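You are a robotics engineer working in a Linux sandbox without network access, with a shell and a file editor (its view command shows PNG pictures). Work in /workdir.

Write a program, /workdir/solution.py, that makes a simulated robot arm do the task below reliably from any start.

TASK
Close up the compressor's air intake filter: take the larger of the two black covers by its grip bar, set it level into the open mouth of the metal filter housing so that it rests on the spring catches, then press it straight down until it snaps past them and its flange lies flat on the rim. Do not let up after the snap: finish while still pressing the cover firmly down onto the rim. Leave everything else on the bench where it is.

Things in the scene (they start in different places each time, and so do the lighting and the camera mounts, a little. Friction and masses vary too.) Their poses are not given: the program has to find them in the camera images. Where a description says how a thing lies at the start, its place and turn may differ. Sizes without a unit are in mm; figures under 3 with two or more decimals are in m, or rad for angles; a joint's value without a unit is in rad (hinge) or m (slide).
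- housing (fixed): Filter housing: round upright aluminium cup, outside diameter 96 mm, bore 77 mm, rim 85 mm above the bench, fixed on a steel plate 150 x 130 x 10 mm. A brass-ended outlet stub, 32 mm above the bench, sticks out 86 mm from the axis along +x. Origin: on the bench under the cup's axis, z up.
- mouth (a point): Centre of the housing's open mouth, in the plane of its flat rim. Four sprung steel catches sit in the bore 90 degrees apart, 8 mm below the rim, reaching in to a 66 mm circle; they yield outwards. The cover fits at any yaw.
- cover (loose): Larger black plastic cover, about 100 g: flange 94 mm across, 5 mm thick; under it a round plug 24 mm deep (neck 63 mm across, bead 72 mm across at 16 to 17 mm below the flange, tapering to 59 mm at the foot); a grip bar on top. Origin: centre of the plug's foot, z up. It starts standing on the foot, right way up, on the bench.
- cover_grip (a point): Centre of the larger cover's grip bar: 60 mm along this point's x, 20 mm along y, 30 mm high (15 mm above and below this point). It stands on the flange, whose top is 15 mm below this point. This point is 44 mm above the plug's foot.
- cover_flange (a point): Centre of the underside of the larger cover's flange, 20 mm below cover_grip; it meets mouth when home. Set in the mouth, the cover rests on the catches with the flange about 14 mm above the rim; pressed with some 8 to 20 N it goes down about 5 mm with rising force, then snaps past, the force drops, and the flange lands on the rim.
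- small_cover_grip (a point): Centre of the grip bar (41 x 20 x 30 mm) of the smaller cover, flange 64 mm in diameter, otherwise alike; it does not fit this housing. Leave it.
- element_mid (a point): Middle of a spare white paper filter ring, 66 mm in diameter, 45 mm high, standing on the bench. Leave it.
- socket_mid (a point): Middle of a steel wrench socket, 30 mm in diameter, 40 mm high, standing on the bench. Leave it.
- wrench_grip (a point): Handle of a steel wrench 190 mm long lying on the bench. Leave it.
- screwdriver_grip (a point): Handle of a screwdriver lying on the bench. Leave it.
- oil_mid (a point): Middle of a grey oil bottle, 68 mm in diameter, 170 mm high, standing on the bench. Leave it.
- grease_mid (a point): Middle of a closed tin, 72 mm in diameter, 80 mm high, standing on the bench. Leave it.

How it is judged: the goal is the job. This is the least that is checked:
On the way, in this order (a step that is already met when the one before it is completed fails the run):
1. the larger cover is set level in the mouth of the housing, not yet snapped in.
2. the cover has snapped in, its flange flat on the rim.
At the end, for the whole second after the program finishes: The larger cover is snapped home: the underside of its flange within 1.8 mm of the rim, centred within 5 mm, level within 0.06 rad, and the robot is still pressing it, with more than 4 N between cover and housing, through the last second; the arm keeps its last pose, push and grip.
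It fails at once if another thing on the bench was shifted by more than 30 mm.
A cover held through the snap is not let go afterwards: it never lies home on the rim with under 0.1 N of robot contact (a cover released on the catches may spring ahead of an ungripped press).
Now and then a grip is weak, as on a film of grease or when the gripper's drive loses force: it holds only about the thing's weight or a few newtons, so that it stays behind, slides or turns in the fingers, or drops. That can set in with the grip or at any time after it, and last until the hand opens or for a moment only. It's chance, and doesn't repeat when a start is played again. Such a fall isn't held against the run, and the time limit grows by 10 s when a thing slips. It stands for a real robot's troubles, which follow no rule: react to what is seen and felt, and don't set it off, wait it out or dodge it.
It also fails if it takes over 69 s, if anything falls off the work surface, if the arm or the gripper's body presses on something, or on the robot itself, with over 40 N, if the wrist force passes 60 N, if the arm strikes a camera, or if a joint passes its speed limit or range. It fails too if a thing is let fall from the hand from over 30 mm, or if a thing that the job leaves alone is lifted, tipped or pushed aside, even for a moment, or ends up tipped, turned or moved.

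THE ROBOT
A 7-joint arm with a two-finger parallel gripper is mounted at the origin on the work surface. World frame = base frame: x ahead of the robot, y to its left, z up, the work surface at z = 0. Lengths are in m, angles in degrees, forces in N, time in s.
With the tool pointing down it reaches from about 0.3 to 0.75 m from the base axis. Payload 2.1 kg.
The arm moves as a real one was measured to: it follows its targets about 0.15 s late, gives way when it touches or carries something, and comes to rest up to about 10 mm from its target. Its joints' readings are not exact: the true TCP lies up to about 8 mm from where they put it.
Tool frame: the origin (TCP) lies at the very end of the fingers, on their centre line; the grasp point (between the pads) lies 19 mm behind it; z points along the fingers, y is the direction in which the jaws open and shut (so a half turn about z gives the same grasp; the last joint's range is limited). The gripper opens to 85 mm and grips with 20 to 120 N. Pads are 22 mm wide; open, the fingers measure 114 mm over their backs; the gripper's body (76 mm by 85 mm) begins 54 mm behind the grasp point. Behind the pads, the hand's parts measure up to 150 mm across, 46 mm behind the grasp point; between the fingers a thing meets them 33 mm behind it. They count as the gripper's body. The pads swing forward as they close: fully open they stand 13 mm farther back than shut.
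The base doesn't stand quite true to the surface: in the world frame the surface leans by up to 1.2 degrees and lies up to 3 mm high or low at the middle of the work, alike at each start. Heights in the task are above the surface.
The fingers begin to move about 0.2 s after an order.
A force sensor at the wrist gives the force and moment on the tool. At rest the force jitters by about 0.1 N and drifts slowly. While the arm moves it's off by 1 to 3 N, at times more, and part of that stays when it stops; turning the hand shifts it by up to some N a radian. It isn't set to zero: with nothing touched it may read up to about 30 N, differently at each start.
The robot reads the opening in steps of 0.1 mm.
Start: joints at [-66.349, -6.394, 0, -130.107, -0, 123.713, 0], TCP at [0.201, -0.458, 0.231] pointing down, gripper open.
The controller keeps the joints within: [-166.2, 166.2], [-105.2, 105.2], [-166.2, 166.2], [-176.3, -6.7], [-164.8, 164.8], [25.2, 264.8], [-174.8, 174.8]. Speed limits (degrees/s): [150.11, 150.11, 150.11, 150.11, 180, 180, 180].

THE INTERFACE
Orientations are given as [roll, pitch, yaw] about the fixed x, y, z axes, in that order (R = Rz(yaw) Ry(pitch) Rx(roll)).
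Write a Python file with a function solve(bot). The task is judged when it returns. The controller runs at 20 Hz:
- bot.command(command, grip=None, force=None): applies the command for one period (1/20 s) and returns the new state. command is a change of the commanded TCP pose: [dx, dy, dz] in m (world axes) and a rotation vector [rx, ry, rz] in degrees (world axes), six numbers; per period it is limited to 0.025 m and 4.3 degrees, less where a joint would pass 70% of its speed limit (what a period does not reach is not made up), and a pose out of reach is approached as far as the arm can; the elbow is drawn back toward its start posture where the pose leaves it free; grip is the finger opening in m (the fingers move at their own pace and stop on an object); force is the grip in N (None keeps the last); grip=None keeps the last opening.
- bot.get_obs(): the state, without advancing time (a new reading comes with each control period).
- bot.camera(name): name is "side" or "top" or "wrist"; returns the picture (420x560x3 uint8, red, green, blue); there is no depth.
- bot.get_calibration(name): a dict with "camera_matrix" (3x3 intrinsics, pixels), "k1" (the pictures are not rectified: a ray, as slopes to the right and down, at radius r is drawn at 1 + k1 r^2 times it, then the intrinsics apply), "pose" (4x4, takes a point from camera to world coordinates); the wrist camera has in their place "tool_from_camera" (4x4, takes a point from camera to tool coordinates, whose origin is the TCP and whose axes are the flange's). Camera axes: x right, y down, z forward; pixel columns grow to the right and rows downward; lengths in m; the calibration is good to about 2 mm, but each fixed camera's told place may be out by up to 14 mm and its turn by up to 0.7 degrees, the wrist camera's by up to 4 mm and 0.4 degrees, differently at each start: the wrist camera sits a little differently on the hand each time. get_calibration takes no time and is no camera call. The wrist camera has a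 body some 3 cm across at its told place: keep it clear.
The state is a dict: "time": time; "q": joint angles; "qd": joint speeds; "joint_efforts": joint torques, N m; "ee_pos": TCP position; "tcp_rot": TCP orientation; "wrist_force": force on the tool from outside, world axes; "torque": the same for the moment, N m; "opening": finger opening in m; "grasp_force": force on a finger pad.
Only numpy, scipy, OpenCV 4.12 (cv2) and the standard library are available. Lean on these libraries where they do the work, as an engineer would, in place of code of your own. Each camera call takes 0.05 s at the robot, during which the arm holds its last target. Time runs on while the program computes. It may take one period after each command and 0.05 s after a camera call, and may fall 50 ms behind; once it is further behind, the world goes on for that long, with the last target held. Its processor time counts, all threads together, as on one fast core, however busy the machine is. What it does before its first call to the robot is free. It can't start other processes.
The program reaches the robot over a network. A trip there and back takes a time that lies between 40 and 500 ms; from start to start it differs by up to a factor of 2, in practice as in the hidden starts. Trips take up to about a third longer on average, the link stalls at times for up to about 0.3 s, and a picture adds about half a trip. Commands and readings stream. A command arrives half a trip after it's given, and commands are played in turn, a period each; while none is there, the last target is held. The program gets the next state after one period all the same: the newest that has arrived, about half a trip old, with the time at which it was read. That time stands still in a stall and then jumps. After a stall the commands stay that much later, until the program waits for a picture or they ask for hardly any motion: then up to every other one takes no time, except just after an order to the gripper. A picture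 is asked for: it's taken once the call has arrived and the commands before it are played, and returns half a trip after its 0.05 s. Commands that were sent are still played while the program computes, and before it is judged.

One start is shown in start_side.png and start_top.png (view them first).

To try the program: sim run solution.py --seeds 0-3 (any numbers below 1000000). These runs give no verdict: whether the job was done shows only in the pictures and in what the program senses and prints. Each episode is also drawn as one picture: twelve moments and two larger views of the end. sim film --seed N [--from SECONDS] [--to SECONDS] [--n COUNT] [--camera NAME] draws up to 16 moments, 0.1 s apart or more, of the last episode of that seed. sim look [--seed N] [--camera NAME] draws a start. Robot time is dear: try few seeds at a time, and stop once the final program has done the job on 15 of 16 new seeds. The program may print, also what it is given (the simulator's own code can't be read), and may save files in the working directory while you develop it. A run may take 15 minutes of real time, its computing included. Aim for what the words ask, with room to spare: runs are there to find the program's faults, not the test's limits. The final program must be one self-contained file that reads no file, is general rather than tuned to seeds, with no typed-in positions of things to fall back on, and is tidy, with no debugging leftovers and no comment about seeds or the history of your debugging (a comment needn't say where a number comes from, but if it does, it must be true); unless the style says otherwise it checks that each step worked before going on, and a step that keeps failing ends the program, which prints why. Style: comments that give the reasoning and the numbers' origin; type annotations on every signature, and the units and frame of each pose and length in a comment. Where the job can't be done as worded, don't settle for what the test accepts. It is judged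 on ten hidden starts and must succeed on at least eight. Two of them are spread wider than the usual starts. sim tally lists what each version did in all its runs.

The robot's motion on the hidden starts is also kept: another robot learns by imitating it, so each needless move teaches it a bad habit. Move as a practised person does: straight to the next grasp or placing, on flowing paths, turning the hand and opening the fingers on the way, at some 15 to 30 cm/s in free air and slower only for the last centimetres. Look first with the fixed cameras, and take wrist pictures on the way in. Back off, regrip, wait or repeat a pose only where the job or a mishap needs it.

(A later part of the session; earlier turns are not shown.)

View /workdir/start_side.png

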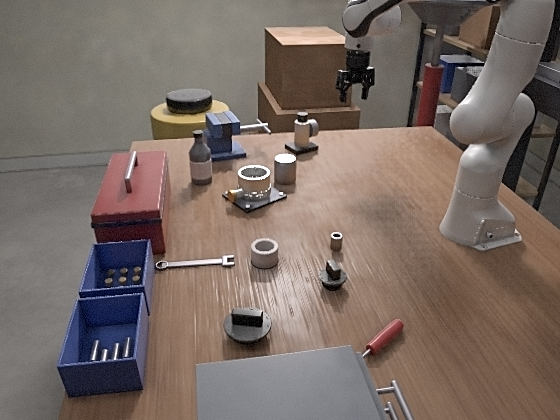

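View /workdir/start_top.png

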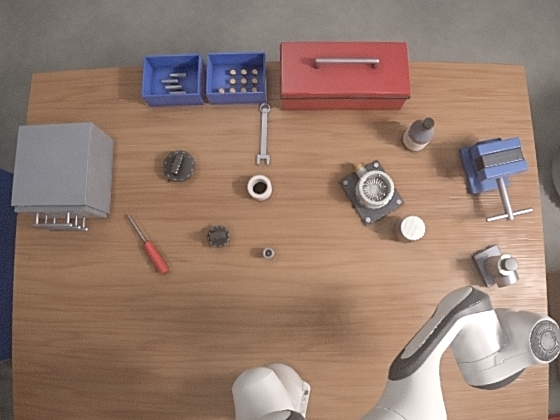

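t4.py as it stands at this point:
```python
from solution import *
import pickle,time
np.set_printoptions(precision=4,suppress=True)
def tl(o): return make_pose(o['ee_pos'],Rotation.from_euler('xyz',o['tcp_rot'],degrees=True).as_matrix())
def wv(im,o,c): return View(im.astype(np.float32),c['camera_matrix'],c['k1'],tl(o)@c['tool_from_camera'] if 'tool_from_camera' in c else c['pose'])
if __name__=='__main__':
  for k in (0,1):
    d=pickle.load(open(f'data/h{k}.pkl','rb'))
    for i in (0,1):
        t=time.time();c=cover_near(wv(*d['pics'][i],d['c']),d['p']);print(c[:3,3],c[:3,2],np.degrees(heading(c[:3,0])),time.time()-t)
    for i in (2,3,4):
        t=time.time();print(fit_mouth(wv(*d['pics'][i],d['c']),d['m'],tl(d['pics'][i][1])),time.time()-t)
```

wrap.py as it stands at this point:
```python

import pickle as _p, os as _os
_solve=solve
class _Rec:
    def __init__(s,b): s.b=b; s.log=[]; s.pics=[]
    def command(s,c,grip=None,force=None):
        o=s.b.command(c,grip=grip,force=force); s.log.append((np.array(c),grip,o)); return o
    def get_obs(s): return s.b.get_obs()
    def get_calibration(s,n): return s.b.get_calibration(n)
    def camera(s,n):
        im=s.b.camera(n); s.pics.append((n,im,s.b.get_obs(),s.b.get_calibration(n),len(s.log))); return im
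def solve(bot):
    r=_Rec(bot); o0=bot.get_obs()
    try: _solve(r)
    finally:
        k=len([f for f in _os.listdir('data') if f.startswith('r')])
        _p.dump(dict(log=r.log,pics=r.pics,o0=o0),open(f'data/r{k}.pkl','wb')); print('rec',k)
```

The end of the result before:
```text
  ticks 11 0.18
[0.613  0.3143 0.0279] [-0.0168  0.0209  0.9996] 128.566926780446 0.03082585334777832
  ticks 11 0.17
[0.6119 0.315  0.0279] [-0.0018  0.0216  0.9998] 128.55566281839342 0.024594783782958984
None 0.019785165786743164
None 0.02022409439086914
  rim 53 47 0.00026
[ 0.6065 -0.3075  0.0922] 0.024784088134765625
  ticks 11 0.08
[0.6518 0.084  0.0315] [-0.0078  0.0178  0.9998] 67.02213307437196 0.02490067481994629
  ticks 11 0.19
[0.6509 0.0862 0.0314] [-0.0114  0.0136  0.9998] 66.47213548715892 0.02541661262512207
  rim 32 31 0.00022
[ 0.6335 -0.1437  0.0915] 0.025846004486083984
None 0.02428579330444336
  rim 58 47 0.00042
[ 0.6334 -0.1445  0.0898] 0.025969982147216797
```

```bash
cd /workdir; cat > show.py <<'E'
import pickle,sys,numpy as np
np.set_printoptions(precision=1,suppress=True,linewidth=200,floatmode='fixed')
d=pickle.load(open(f'data/r{sys.argv[1]}.pkl','rb')); a=float(sys.argv[2]); st=int(sys.argv[3])
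p=d['o0']['ee_pos'].copy(); f0=d['o0']['wrist_force']
for i,(c,g,o) in enumerate(d['log']):
    p=p+c[:3]; r=o['tcp_rot'].copy(); r[0]=r[0]%360-180
    if o['time']>a and i%st==0: print('%.2f'%o['time'],p*1e3,o['ee_pos']*1e3,r,o['wrist_force']-f0,(o['torque']-d['o0']['torque'])*10,g,'%.1f %.0f'%(o['opening']*1e3,o['grasp_force']))
E
cat solution.py wrap.py > dev.py; sim run dev.py --seeds 0; python3 show.py 0 3.5 2
```

```text
seed 0: ran (19.47 s, 0.16 s of it while the program computed)
  peaks (forces smoothed over 0.04 s; joint_speed as a share of its limit): {'wrist_N': 23.65, 'joint_speed': 0.28}
  printed:
      ticks 11 0.17
    cover [0.6125 0.3175 0.029 ] [0.6056 0.3204 0.0291] [-0.0084  0.0071  0.9999] [129.     128.9073]
    grasp [-0.0014 -0.0003  0.0011  0.0146 -0.0022  0.0005] 0.01862 79.39066171646118
      ticks 9 0.16
    held [[ 0.0071 -0.0108 -0.9999]
     [ 0.0028 -0.0011  0.0056]]
      rim 63 61 0.00021
    mouth [ 0.6006 -0.2996  0.085 ] [ 0.6026 -0.3005  0.0928]
    seat [ 0.6047 -0.3026  0.1174  0.      0.      1.9807]
      ticks 9 0.12
    end [-0.0013  0.0004  0.0051] [0.0024 0.0125 0.9999] [[ 0.027   0.0021 -0.9996]
     [ 0.0024 -0.0014  0.0053]]
    rec 0
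seed 0 drawn, picture: /workdir/pics/film_5_0.png
1 run
3.52 [529.4 151.0 151.3] [476.6  61.6 175.5] [ 0.3 -0.4 69.0] [-1.6 -3.0 -0.8] [-2.3 -0.7 -1.0] 0.05 50.0 0
3.62 [539.8 172.7 146.2] [487.2  84.8 170.6] [ 0.3 -0.5 75.8] [-2.8 -4.1 -1.3] [-2.4 -0.8 -1.1] 0.05 50.0 0
3.73 [550.2 194.3 140.9] [497.8 107.9 165.6] [ 0.2 -0.5 82.4] [-2.1 -4.1  0.3] [-2.2 -1.1 -1.0] 0.05 50.0 0
3.82 [560.7 215.8 135.6] [505.9 125.6 161.6] [ 0.2 -0.5 87.3] [-0.7 -4.0 -0.2] [-2.3 -1.2 -0.9] 0.05 50.0 0
3.93 [571.3 237.2 130.1] [517.7 150.4 156.0] [ 0.1 -0.5 93.8] [-2.2 -3.6 -0.9] [-2.3 -1.2 -1.0] 0.05 50.0 0
4.02 [582.0 258.6 124.6] [526.5 168.2 151.8] [-0.0 -0.6 98.2] [-1.8 -3.3  0.6] [-2.3 -1.4 -1.0] 0.05 50.0 0
4.12 [592.4 279.0 119.3] [538.4 191.6 146.0] [ -0.4  -0.7 103.7] [-1.2 -5.6 -0.5] [-2.3 -1.4 -0.9] 0.05 50.0 0
4.22 [601.3 296.2 114.7] [548.7 211.7 141.0] [ -0.8  -0.7 108.1] [-1.0 -5.5  0.7] [-2.3 -1.4 -0.9] 0.05 50.0 0
4.33 [607.6 308.3 111.5] [561.2 236.1 134.9] [ -1.3  -0.9 112.9] [-1.4 -4.4  0.2] [-2.3 -1.5 -0.9] 0.05 50.0 0
4.42 [611.1 315.0 109.7] [572.0 258.5 129.2] [ -1.7  -1.0 117.0] [-1.7 -4.5 -0.4] [-2.3 -1.5 -0.8] 0.05 50.0 0
4.53 [612.4 317.3 109.1] [581.8 279.5 123.8] [ -1.8  -1.1 120.6] [-0.0 -3.1 -0.7] [-2.0 -1.6 -0.8] 0.05 50.0 0
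4.62 [612.5 317.5 109.0] [591.1 297.1 118.5] [ -1.8  -1.1 123.5] [ 0.5 -4.3 -0.2] [-1.7 -1.8 -0.8] 0.05 50.0 0
4.69 [612.5 317.5 109.0] [596.5 306.2 115.1] [ -1.7  -1.2 125.0] [-0.6 -4.6  0.0] [-1.6 -1.9 -0.8] 0.05 50.0 0
5.25 [612.5 317.5 109.0] [612.6 316.9 108.4] [ -1.0   0.0 128.3] [-0.5 -4.7  0.0] [-1.8 -1.8 -0.8] 0.05 50.0 0
5.36 [612.0 317.8 107.6] [612.5 317.0 108.2] [ -0.9   0.1 128.4] [-0.5 -4.2 -0.0] [-1.8 -1.7 -0.8] 0.05 50.0 0
5.46 [610.4 318.6 102.7] [612.5 317.0 108.2] [ -0.9   0.1 128.4] [-0.5 -4.4 -0.1] [-1.8 -1.6 -0.7] 0.05 50.0 0
5.56 [607.9 319.7  93.3] [612.7 316.6 108.2] [ -0.9   0.1 128.4] [-0.3 -4.3  0.0] [-1.7 -1.7 -0.8] 0.05 50.0 0
5.66 [606.4 320.4  79.9] [612.9 316.0 108.0] [ -0.8   0.3 128.5] [-0.2 -4.3  0.1] [-1.8 -1.7 -0.7] 0.05 50.0 0
5.76 [605.8 320.8  65.1] [612.5 315.8 107.0] [ -0.7   0.4 128.6] [-0.1 -4.8  0.4] [-1.9 -1.8 -0.8] 0.05 50.0 0
5.85 [605.6 321.1  51.6] [611.0 316.4 104.2] [ -0.4   0.4 128.7] [ 0.1 -4.6  0.7] [-1.6 -2.1 -0.8] 0.05 50.0 0
5.96 [605.6 321.3  41.9] [606.7 316.9  95.4] [  0.4   0.3 128.8] [ 0.4 -4.1  1.2] [-1.4 -2.1 -0.7] 0.05 50.0 0
6.06 [605.7 321.5  36.7] [601.8 316.1  82.0] [  1.4   0.2 128.8] [-0.1 -4.2  0.4] [-1.4 -1.8 -0.7] 0.05 50.0 0
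6.13 [606.2 321.9  35.1] [600.0 315.8  70.3] [  1.8   0.1 128.9] [-1.0 -4.4  0.1] [-1.2 -2.2 -0.8] 0.05 50.0 0
6.26 [606.8 322.5  35.1] [599.3 315.5  52.1] [  2.0  -0.0 128.9] [-1.1 -4.9 -0.2] [-1.3 -2.4 -0.8] 0.05 50.0 0
6.35 [607.4 323.1  35.1] [599.3 315.3  42.2] [  2.0  -0.1 128.9] [-0.5 -4.6 -0.2] [-1.4 -2.4 -0.8] 0.05 50.0 0
6.46 [608.0 323.7  35.1] [599.7 315.6  35.7] [  1.9  -0.1 128.9] [-0.3 -4.5 -0.8] [-1.4 -2.3 -0.7] 0.0 50.0 0
6.57 [608.6 324.2  35.1] [600.6 316.4  34.6] [  1.6  -0.1 128.9] [-0.8 -4.9 -0.1] [-1.4 -2.2 -0.9] 0.0 50.0 0
6.65 [609.2 324.7  35.2] [601.5 317.3  35.1] [  1.5  -0.1 128.9] [-0.1 -4.5 -0.1] [-1.4 -2.3 -0.8] 0.0 50.0 0
6.75 [609.7 325.0  35.1] [602.3 318.1  35.6] [  1.3  -0.1 128.9] [-0.2 -4.4  0.1] [-1.4 -2.3 -0.8] 0.0 50.0 0
6.86 [610.1 325.3  35.1] [602.8 318.7  35.6] [  1.2  -0.1 128.9] [-0.3 -4.4 -0.0] [-1.4 -2.3 -0.8] 0.0 46.4 0
6.96 [610.4 325.4  35.0] [603.3 319.2  35.6] [  1.1  -0.1 128.9] [-0.5 -4.4 -0.1] [-1.5 -2.2 -0.8] 0.0 31.8 0
7.06 [610.6 325.6  35.0] [604.3 320.1  36.2] [  0.8  -0.1 128.9] [-0.3 -4.4  0.2] [-1.3 -2.4 -0.8] 0.0 18.6 79
7.15 [610.6 325.6  35.5] [604.9 320.5  36.6] [  0.7  -0.1 128.9] [-0.5 -4.3 -1.1] [-1.6 -1.7 -0.7] 0.0 18.6 79
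7.26 [610.6 325.4  39.7] [605.0 320.3  36.0] [  0.8  -0.1 128.9] [-0.3 -4.2 -0.7] [-1.4 -2.2 -0.9] 0.0 18.6 80
7.36 [610.6 323.9  50.0] [605.3 320.6  36.0] [  0.7  -0.1 128.9] [-0.2 -4.4 -0.9] [-1.4 -2.2 -0.7] 0.0 18.6 80
7.41 [610.3 317.7  66.4] [605.6 320.8  36.0] [  0.6  -0.1 128.9] [-1.6 -4.9  2.0] [-2.8  1.3 -0.8] 0.0 18.6 80
7.56 [609.7 303.2  85.2] [605.8 320.8  36.0] [  0.6  -0.1 128.9] [-0.8 -4.8  0.4] [-2.9  0.1 -0.7] 0.0 18.6 80
7.65 [608.7 281.3 101.5] [606.5 321.2  36.4] [  0.5  -0.1 128.9] [-0.9 -4.7 -2.0] [-1.8 -1.5 -0.8] 0.0 18.6 80
7.75 [607.6 256.2 113.9] [609.5 322.0  40.5] [  0.1  -0.1 128.8] [-1.0 -3.8 -2.6] [-1.5 -1.7 -0.8] 0.0 18.6 80
7.87 [606.5 229.8 123.2] [617.0 319.9  55.6] [ -1.0   0.2 128.5] [ 0.0 -2.9 -2.0] [-0.4 -2.0 -0.7] 0.0 18.6 80
7.97 [605.3 202.8 130.4] [622.8 309.0  75.6] [ -1.4   0.7 128.1] [ 0.0 -2.3 -1.3] [ 0.1 -1.9 -0.6] 0.0 18.6 80
8.04 [604.1 175.4 136.1] [624.8 293.6  91.0] [ -1.4   0.9 127.7] [-0.3 -2.7 -1.2] [-0.0 -1.7 -0.8] 0.0 18.6 79
8.17 [602.9 147.8 140.6] [624.7 258.2 111.1] [ -1.0   1.1 126.8] [-1.2 -4.0 -0.0] [-1.2 -1.6 -0.8] 0.0 18.6 79
8.26 [601.7 120.1 144.2] [622.8 230.1 119.8] [ -0.7   1.1 126.1] [ 0.6 -5.1 -0.8] [-1.9 -1.6 -0.7] 0.0 18.6 79
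8.33 [600.5  92.3 147.1] [620.2 207.9 124.4] [ -0.5   1.0 125.6] [-0.1 -6.0 -0.4] [-1.8 -1.6 -0.7] 0.0 18.6 79
8.47 [599.3  64.4 149.3] [615.6 170.5 130.6] [  0.0   0.8 124.6] [-1.4 -4.6 -1.4] [-1.6 -1.6 -0.7] 0.0 18.6 80
8.53 [598.1  36.5 151.1] [613.8 154.4 133.2] [  0.2   0.8 124.2] [-0.7 -3.1 -1.8] [-1.5 -1.7 -0.7] 0.0 18.6 80
8.66 [596.9   8.5 152.4] [610.3 116.7 138.5] [  0.4   0.7 123.0] [-0.3 -6.1 -2.2] [-1.4 -1.8 -0.7] 0.0 18.6 80
8.73 [595.6 -19.4 153.4] [608.4  95.2 141.0] [  0.5   0.7 122.4] [ 0.5 -4.1 -0.5] [-1.5 -1.9 -0.8] 0.0 18.6 80
8.85 [594.4 -47.4 154.2] [605.3  61.8 144.1] [  0.7   0.6 121.4] [-1.5 -3.9 -2.2] [-1.6 -2.0 -0.8] 0.0 18.6 80
8.96 [593.2 -75.4 154.6] [602.5  31.3 146.0] [  0.8   0.5 120.4] [-1.1 -5.3 -1.4] [-1.7 -1.7 -0.9] 0.0 18.6 80
9.03 [ 592.0 -103.3  154.9] [600.8  10.2 147.1] [  0.8   0.5 119.7] [-0.7 -5.2  0.5] [-1.7 -1.9 -0.7] 0.0 18.6 80
9.16 [ 590.8 -131.3  155.1] [598.0 -24.7 148.5] [  0.8   0.5 118.6] [-0.3 -4.3 -1.0] [-1.6 -1.7 -0.9] 0.0 18.6 80
9.26 [ 589.6 -159.3  155.1] [596.1 -52.7 149.3] [  0.8   0.5 117.8] [ 0.0 -4.5 -1.0] [-1.7 -2.3 -0.9] 0.0 18.6 80
9.33 [ 588.4 -187.0  155.0] [593.9 -73.6 149.5] [  0.8   0.4 117.2] [ 0.2 -4.6 -2.0] [-1.9 -2.1 -0.8] 0.0 18.6 80
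9.45 [ 587.3 -211.7  155.0] [ 589.4 -105.7  150.0] [  0.7   0.4 116.3] [-0.6 -4.3 -0.8] [-1.8 -1.8 -0.9] 0.0 18.6 80
9.56 [ 586.5 -230.6  154.9] [ 585.3 -135.0  152.0] [  0.5   0.5 115.5] [-0.2 -4.6 -1.8] [-1.9 -1.6 -0.8] 0.0 18.6 80
9.66 [ 586.0 -242.4  154.9] [ 582.4 -162.0  155.0] [  0.1   0.7 114.9] [-0.1 -5.1 -0.5] [-1.9 -1.3 -0.8] 0.0 18.6 80
9.75 [ 585.7 -247.6  154.9] [ 580.6 -186.3  156.6] [ -0.2   0.9 114.3] [-1.1 -5.2 -1.0] [-2.3 -1.0 -0.8] 0.0 18.6 79
9.86 [ 585.7 -248.6  154.9] [ 579.7 -212.1  156.4] [ -0.5   1.1 113.8] [-1.6 -5.2 -1.2] [-2.3 -0.9 -0.8] 0.0 18.6 79
9.95 [ 585.7 -248.6  154.9] [ 579.9 -230.5  155.2] [ -0.6   1.3 113.5] [-1.3 -4.8 -1.8] [-2.8 -1.1 -0.8] 0.0 18.6 79
10.54 [ 585.5 -248.9  155.0] [ 583.9 -249.2  153.1] [ -0.6   1.0 113.6] [-0.7 -4.4 -1.3] [-1.8 -1.2 -0.9] 0.0 18.6 79
10.65 [ 585.7 -250.5  155.2] [ 583.5 -249.8  153.1] [ -0.6   1.0 113.6] [-0.8 -4.5 -1.2] [-2.0 -1.2 -0.9] 0.0 18.6 79
10.74 [ 587.5 -254.7  155.5] [ 583.5 -249.9  153.1] [ -0.6   1.0 113.6] [-0.8 -4.5 -1.3] [-1.9 -1.1 -0.8] 0.0 18.6 79
10.82 [ 590.9 -262.2  155.9] [ 583.5 -249.8  153.1] [ -0.6   1.0 113.6] [-0.9 -4.5 -1.4] [-1.7 -1.2 -0.9] 0.0 18.6 79
10.91 [ 595.7 -272.4  156.5] [ 583.5 -249.6  153.1] [ -0.6   1.0 113.6] [-0.7 -4.3 -1.4] [-1.8 -1.2 -0.9] 0.0 18.6 79
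11.04 [ 600.9 -283.6  156.4] [ 583.4 -250.7  153.9] [ -0.6   0.8 113.5] [-0.8 -4.1 -1.4] [-1.4 -1.1 -0.8] 0.0 18.6 79
11.12 [ 605.9 -294.1  153.1] [ 583.9 -253.3  154.8] [ -0.6   0.8 113.4] [-1.4 -4.1 -1.4] [-1.5 -0.9 -0.8] 0.0 18.6 79
11.24 [ 608.4 -299.3  144.6] [ 585.9 -260.3  156.1] [ -0.6   0.8 113.3] [-1.2 -3.4 -1.4] [-1.3 -0.9 -0.9] 0.0 18.6 79
11.35 [ 609.0 -300.4  137.2] [ 589.5 -270.8  157.2] [ -0.5   0.8 113.2] [-1.5 -4.1 -1.0] [-1.4 -1.0 -0.9] 0.0 18.6 79
11.42 [ 609.0 -300.5  133.2] [ 592.3 -278.6  157.6] [ -0.5   0.9 113.2] [-1.1 -5.0 -2.1] [-1.8 -1.2 -0.9] 0.0 18.6 79
11.56 [ 609.0 -300.5  132.0] [ 598.5 -294.6  154.5] [ -0.2   0.8 113.2] [-1.2 -5.2 -0.1] [-2.7 -1.5 -0.8] 0.0 18.6 79
11.63 [ 609.0 -300.5  131.3] [ 601.0 -300.1  148.5] [ -0.0   0.7 113.2] [-0.8 -5.7  0.4] [-2.9 -1.6 -0.8] 0.0 18.6 80
11.75 [ 609.1 -300.5  129.8] [ 602.8 -302.0  135.9] [  0.4   0.1 113.3] [-0.6 -5.6 -1.8] [-2.5 -1.6 -0.9] 0.0 18.6 80
11.85 [ 609.3 -300.5  128.3] [ 604.1 -300.8  128.6] [  0.6  -0.3 113.4] [-1.0 -4.7 -2.1] [-2.1 -1.7 -1.0] 0.0 18.6 80
11.96 [ 609.3 -300.8  126.8] [ 606.0 -300.3  127.3] [  0.5  -0.3 113.5] [-0.3 -4.3 -1.9] [-2.0 -2.0 -1.0] 0.0 18.6 80
12.04 [ 609.1 -301.0  125.3] [ 607.2 -300.7  128.5] [  0.3  -0.3 113.5] [-0.9 -4.4 -1.2] [-2.1 -1.6 -0.9] 0.0 18.6 80
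12.15 [ 608.8 -301.2  123.8] [ 607.4 -301.1  128.7] [  0.2  -0.4 113.5] [-0.7 -4.4 -1.3] [-2.3 -1.6 -0.9] 0.0 18.6 80
12.25 [ 608.5 -301.4  122.3] [ 607.2 -300.9  127.7] [  0.2  -0.5 113.4] [-0.9 -4.1 -1.3] [-2.3 -1.6 -0.8] 0.0 18.6 80
12.33 [ 608.2 -301.6  120.8] [ 606.9 -300.6  126.5] [  0.1  -0.6 113.4] [-0.8 -4.1 -1.1] [-2.3 -1.6 -0.8] 0.0 18.6 80
12.45 [ 607.9 -301.9  119.3] [ 606.4 -300.2  124.5] [  0.2  -0.8 113.4] [-1.2 -4.2 -1.1] [-2.3 -1.7 -0.8] 0.0 18.6 80
12.56 [ 607.7 -302.2  117.8] [ 605.9 -300.1  122.9] [  0.2  -1.0 113.4] [-1.1 -4.3 -0.5] [-3.4 -0.6 -0.9] 0.0 18.6 80
12.64 [ 607.6 -302.5  116.3] [ 605.5 -300.4  122.4] [  0.2  -1.1 113.3] [-1.3 -4.5 -0.5] [-3.2 -0.8 -0.7] 0.0 18.6 80
12.75 [ 607.5 -302.7  114.8] [ 605.1 -300.8  121.7] [  0.1  -1.2 113.3] [-1.8 -4.9  0.5] [-3.7  0.2 -0.7] 0.0 18.6 80
12.85 [ 607.5 -302.8  113.3] [ 604.8 -301.1  121.2] [  0.1  -1.3 113.3] [-2.0 -5.0  1.1] [-4.1  1.1 -0.7] 0.0 18.6 80
12.95 [ 607.5 -302.8  111.8] [ 604.4 -301.4  120.6] [  0.1  -1.3 113.2] [-2.1 -5.5  1.8] [-4.8  1.7 -0.8] 0.0 18.6 80
13.05 [ 607.5 -302.8  110.3] [ 603.8 -301.6  119.6] [  0.1  -1.4 113.2] [-1.3 -5.7 -0.3] [-5.7 -0.2 -0.9] 0.0 18.6 80
13.16 [ 607.6 -302.9  108.8] [ 603.2 -301.8  117.5] [  0.2  -1.5 113.2] [-1.5 -6.0  3.2] [-6.2  0.2 -0.8] 0.0 18.6 80
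13.25 [ 607.6 -302.9  107.3] [ 603.2 -301.8  117.4] [  0.2  -1.5 113.2] [-1.4 -6.1  2.5] [-7.1 -0.1 -1.0] 0.0 18.6 80
13.34 [ 607.6 -302.9  105.8] [ 603.1 -301.8  117.2] [  0.2  -1.5 113.2] [-1.7 -6.1  3.6] [-6.8  0.6 -1.0] 0.0 18.6 80
13.44 [ 607.6 -302.9  104.3] [ 603.2 -301.8  117.1] [  0.2  -1.5 113.3] [-2.2 -5.8  5.1] [-5.8  1.7 -1.0] 0.0 18.6 80
13.53 [ 607.6 -302.9  102.8] [ 603.2 -301.9  117.1] [  0.2  -1.5 113.3] [-2.7 -5.6  6.7] [-5.0  3.0 -1.0] 0.0 18.6 81
13.65 [ 607.6 -302.9  101.3] [ 603.2 -301.9  116.9] [  0.2  -1.5 113.4] [-2.9 -5.5  8.2] [-4.6  3.7 -0.8] 0.0 18.6 81
13.75 [ 607.6 -302.9   99.8] [ 603.3 -301.9  116.8] [  0.2  -1.5 113.4] [-3.1 -5.4  9.4] [-4.2  4.3 -1.0] 0.0 18.6 81
13.83 [ 607.6 -302.9   98.4] [ 603.3 -301.9  116.6] [  0.2  -1.5 113.4] [-3.2 -5.4 10.4] [-3.9  4.5 -0.9] 0.0 18.6 81
13.95 [ 607.6 -302.9   97.1] [ 603.3 -302.0  116.5] [  0.1  -1.4 113.5] [-3.7 -5.2 12.1] [-3.2  5.6 -0.9] 0.0 18.6 81
14.05 [ 607.6 -302.9   96.0] [ 603.3 -301.9  116.3] [  0.1  -1.4 113.5] [-3.7 -5.0 12.8] [-2.9  5.7 -0.9] 0.0 18.6 81
14.15 [ 607.6 -302.9   95.0] [ 603.4 -302.0  116.1] [  0.1  -1.4 113.5] [-3.8 -4.9 14.2] [-2.6  6.1 -1.1] 0.0 18.6 82
14.23 [ 607.6 -302.9   94.1] [ 603.4 -302.0  115.9] [  0.0  -1.4 113.5] [-3.8 -5.1 14.9] [-2.4  6.3 -1.0] 0.0 18.6 82
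14.33 [ 607.6 -302.9   93.2] [ 603.4 -302.0  115.7] [  0.0  -1.4 113.5] [-4.0 -5.0 15.9] [-1.9  6.7 -1.0] 0.0 18.6 82
14.45 [ 607.6 -302.9   92.5] [ 603.4 -302.1  115.5] [ -0.0  -1.4 113.6] [-4.3 -5.0 16.9] [-1.6  7.3 -1.0] 0.0 18.6 82
14.54 [ 607.6 -302.9   91.8] [ 603.4 -302.1  115.3] [ -0.0  -1.4 113.6] [-4.3 -5.0 17.2] [-1.5  7.5 -1.0] 0.0 18.6 82
14.65 [ 607.6 -302.9   91.2] [ 603.5 -302.1  115.2] [ -0.1  -1.4 113.6] [-4.4 -5.1 18.1] [-1.3  7.8 -1.1] 0.0 18.6 82
14.74 [ 607.6 -302.9   90.7] [ 603.5 -302.2  115.0] [ -0.1  -1.4 113.6] [-4.5 -5.0 18.6] [-1.2  8.1 -1.2] 0.0 18.6 82
14.85 [ 607.6 -302.9   90.1] [ 603.5 -302.2  114.8] [ -0.1  -1.4 113.6] [-4.0 -5.3 17.7] [-2.0  6.9 -1.3] 0.0 18.6 82
14.94 [ 607.6 -302.9   89.5] [ 603.3 -302.2  113.1] [ -0.1  -1.3 113.7] [-5.3 -8.4 14.3] [-12.3   9.0  -1.8] 0.0 18.6 82
15.03 [ 607.7 -303.0   88.2] [ 601.8 -302.0  105.1] [  0.1  -1.4 113.7] [-0.9 -4.5  6.3] [-3.3 -3.8 -0.8] 0.0 18.6 81
15.12 [ 607.7 -303.0   86.7] [ 603.8 -302.0  103.8] [  0.1  -1.1 114.0] [-3.3 -3.8 15.4] [-7.3  9.2 -1.6] 0.0 18.6 82
15.25 [ 607.7 -303.0   85.8] [ 603.8 -302.0  103.8] [  0.1  -1.1 114.1] [-3.5 -3.8 13.3] [-6.3  8.8 -2.0] 0.0 18.6 82
15.33 [ 607.7 -303.0   84.8] [ 603.8 -302.0  103.8] [  0.1  -1.1 114.1] [-3.5 -3.7 13.2] [-5.8  8.4 -2.1] 0.0 18.6 82
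15.43 [ 607.7 -303.0   83.8] [ 603.8 -302.0  103.8] [  0.2  -1.1 114.1] [-3.3 -3.8 13.3] [-6.1  8.0 -2.1] 0.0 18.6 82
15.55 [ 607.7 -303.0   82.7] [ 603.7 -302.0  103.7] [  0.2  -1.1 114.2] [-2.9 -4.3 13.5] [-6.9  6.7 -2.1] 0.0 18.6 82
15.64 [ 607.7 -303.0   81.8] [ 603.7 -301.9  103.7] [  0.2  -1.0 114.2] [-2.9 -4.0 14.5] [-6.7  7.3 -1.9] 0.0 18.6 82
15.75 [ 607.7 -303.0   80.9] [ 603.7 -301.9  103.6] [  0.2  -1.0 114.2] [-2.9 -3.8 15.4] [-6.5  7.8 -2.1] 0.0 18.6 82
15.85 [ 607.7 -303.0   80.1] [ 603.7 -301.9  103.5] [  0.2  -1.0 114.3] [-3.2 -3.6 16.5] [-6.3  8.4 -2.2] 0.0 18.6 82
15.95 [ 607.7 -303.0   79.4] [ 603.6 -301.9  103.4] [  0.2  -1.0 114.3] [-3.3 -3.4 17.3] [-6.1  9.2 -2.4] 0.0 18.6 82
16.05 [ 607.7 -303.0   78.8] [ 603.7 -301.8  103.4] [  0.2  -1.0 114.3] [-3.5 -3.3 18.1] [-6.0  9.8 -2.5] 0.0 18.6 83
16.16 [ 607.7 -303.0   78.3] [ 603.6 -301.9  103.4] [  0.3  -1.0 114.3] [-3.5 -3.1 18.9] [-5.7 10.3 -2.3] 0.0 18.6 83
16.22 [ 607.7 -303.0   77.8] [ 603.6 -301.8  103.3] [  0.3  -1.0 114.4] [-3.6 -3.1 19.4] [-5.8 10.5 -2.5] 0.0 18.6 83
16.34 [ 607.7 -303.0   77.4] [ 603.6 -301.8  103.3] [  0.3  -1.0 114.4] [-3.7 -3.1 20.0] [-5.6 11.1 -2.6] 0.0 18.6 83
16.40 [ 607.7 -303.0   77.1] [ 603.6 -301.8  103.3] [  0.3  -1.0 114.4] [-3.9 -3.0 20.4] [-5.6 11.4 -2.7] 0.0 18.6 83
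16.54 [ 607.7 -303.0   76.8] [ 603.6 -301.8  103.2] [  0.3  -1.0 114.4] [-3.9 -2.9 21.0] [-5.4 11.7 -2.8] 0.0 18.6 83
16.63 [ 607.7 -303.0   76.5] [ 603.6 -301.8  103.2] [  0.3  -1.0 114.4] [-3.9 -2.8 21.4] [-5.4 12.0 -2.7] 0.0 18.6 83
16.74 [ 607.7 -303.0   76.3] [ 603.6 -301.8  103.2] [  0.3  -1.0 114.4] [-3.9 -2.8 21.6] [-5.2 12.2 -2.8] 0.0 18.6 83
16.85 [ 607.7 -303.0   76.1] [ 603.6 -301.8  103.2] [  0.3  -1.0 114.4] [-4.0 -2.6 22.1] [-5.3 12.5 -2.9] 0.0 18.6 83
16.93 [ 607.7 -303.0   76.0] [ 603.6 -301.8  103.1] [  0.3  -1.0 114.4] [-3.9 -2.7 22.3] [-5.3 12.6 -2.8] 0.0 18.6 83
17.02 [ 607.7 -303.0   75.9] [ 603.6 -301.8  103.1] [  0.3  -1.0 114.4] [-4.0 -2.7 22.4] [-5.1 12.7 -2.9] 0.0 18.6 83
17.16 [ 607.7 -303.0   75.8] [ 603.6 -301.7  103.1] [  0.3  -1.0 114.4] [-4.1 -2.6 22.7] [-5.1 12.8 -3.0] 0.0 18.6 83
17.25 [ 607.7 -303.0   75.7] [ 603.6 -301.8  103.1] [  0.3  -1.0 114.4] [-4.2 -2.5 22.8] [-5.1 13.0 -2.8] 0.0 18.6 83
17.33 [ 607.7 -303.0   75.6] [ 603.6 -301.8  103.1] [  0.3  -1.0 114.4] [-4.1 -2.5 22.8] [-5.0 13.0 -2.8] 0.0 18.6 83
17.40 [ 607.7 -303.0   75.5] [ 603.6 -301.8  103.1] [  0.3  -1.0 114.4] [-4.2 -2.6 23.0] [-5.1 13.0 -2.8] 0.0 18.6 83
17.52 [ 607.7 -303.0   75.5] [ 603.6 -301.8  103.1] [  0.3  -1.0 114.4] [-4.1 -2.5 23.1] [-5.1 13.1 -2.9] 0.0 18.6 83
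```

View /workdir/pics/film_5_0.png

```bash
cd /workdir; cat > pics.py <<'E'
import pickle,sys,cv2,numpy as np
from t4 import *
R=[]
for k in sys.argv[1:]:
    d=pickle.load(open(f'data/r{k}.pkl','rb'))
    for n,im,o,c,_ in d['pics'][1:]:
        im=im.copy()
        for m in light_marks(wv(im,o,c)): cv2.circle(im,tuple(m.round().astype(int)),2,(0,255,0),-1)
        cv2.putText(im,f'r{k} {o["time"]:.1f}',(5,15),0,.5,(255,255,0)); R.append(im)
while len(R)%3: R.append(R[0]*0)
cv2.imwrite('m.png',np.vstack([np.hstack(R[i:i+3]) for i in range(0,len(R),3)])[...,::-1])
E
python3 pics.py 0
```

View /workdir/m.png

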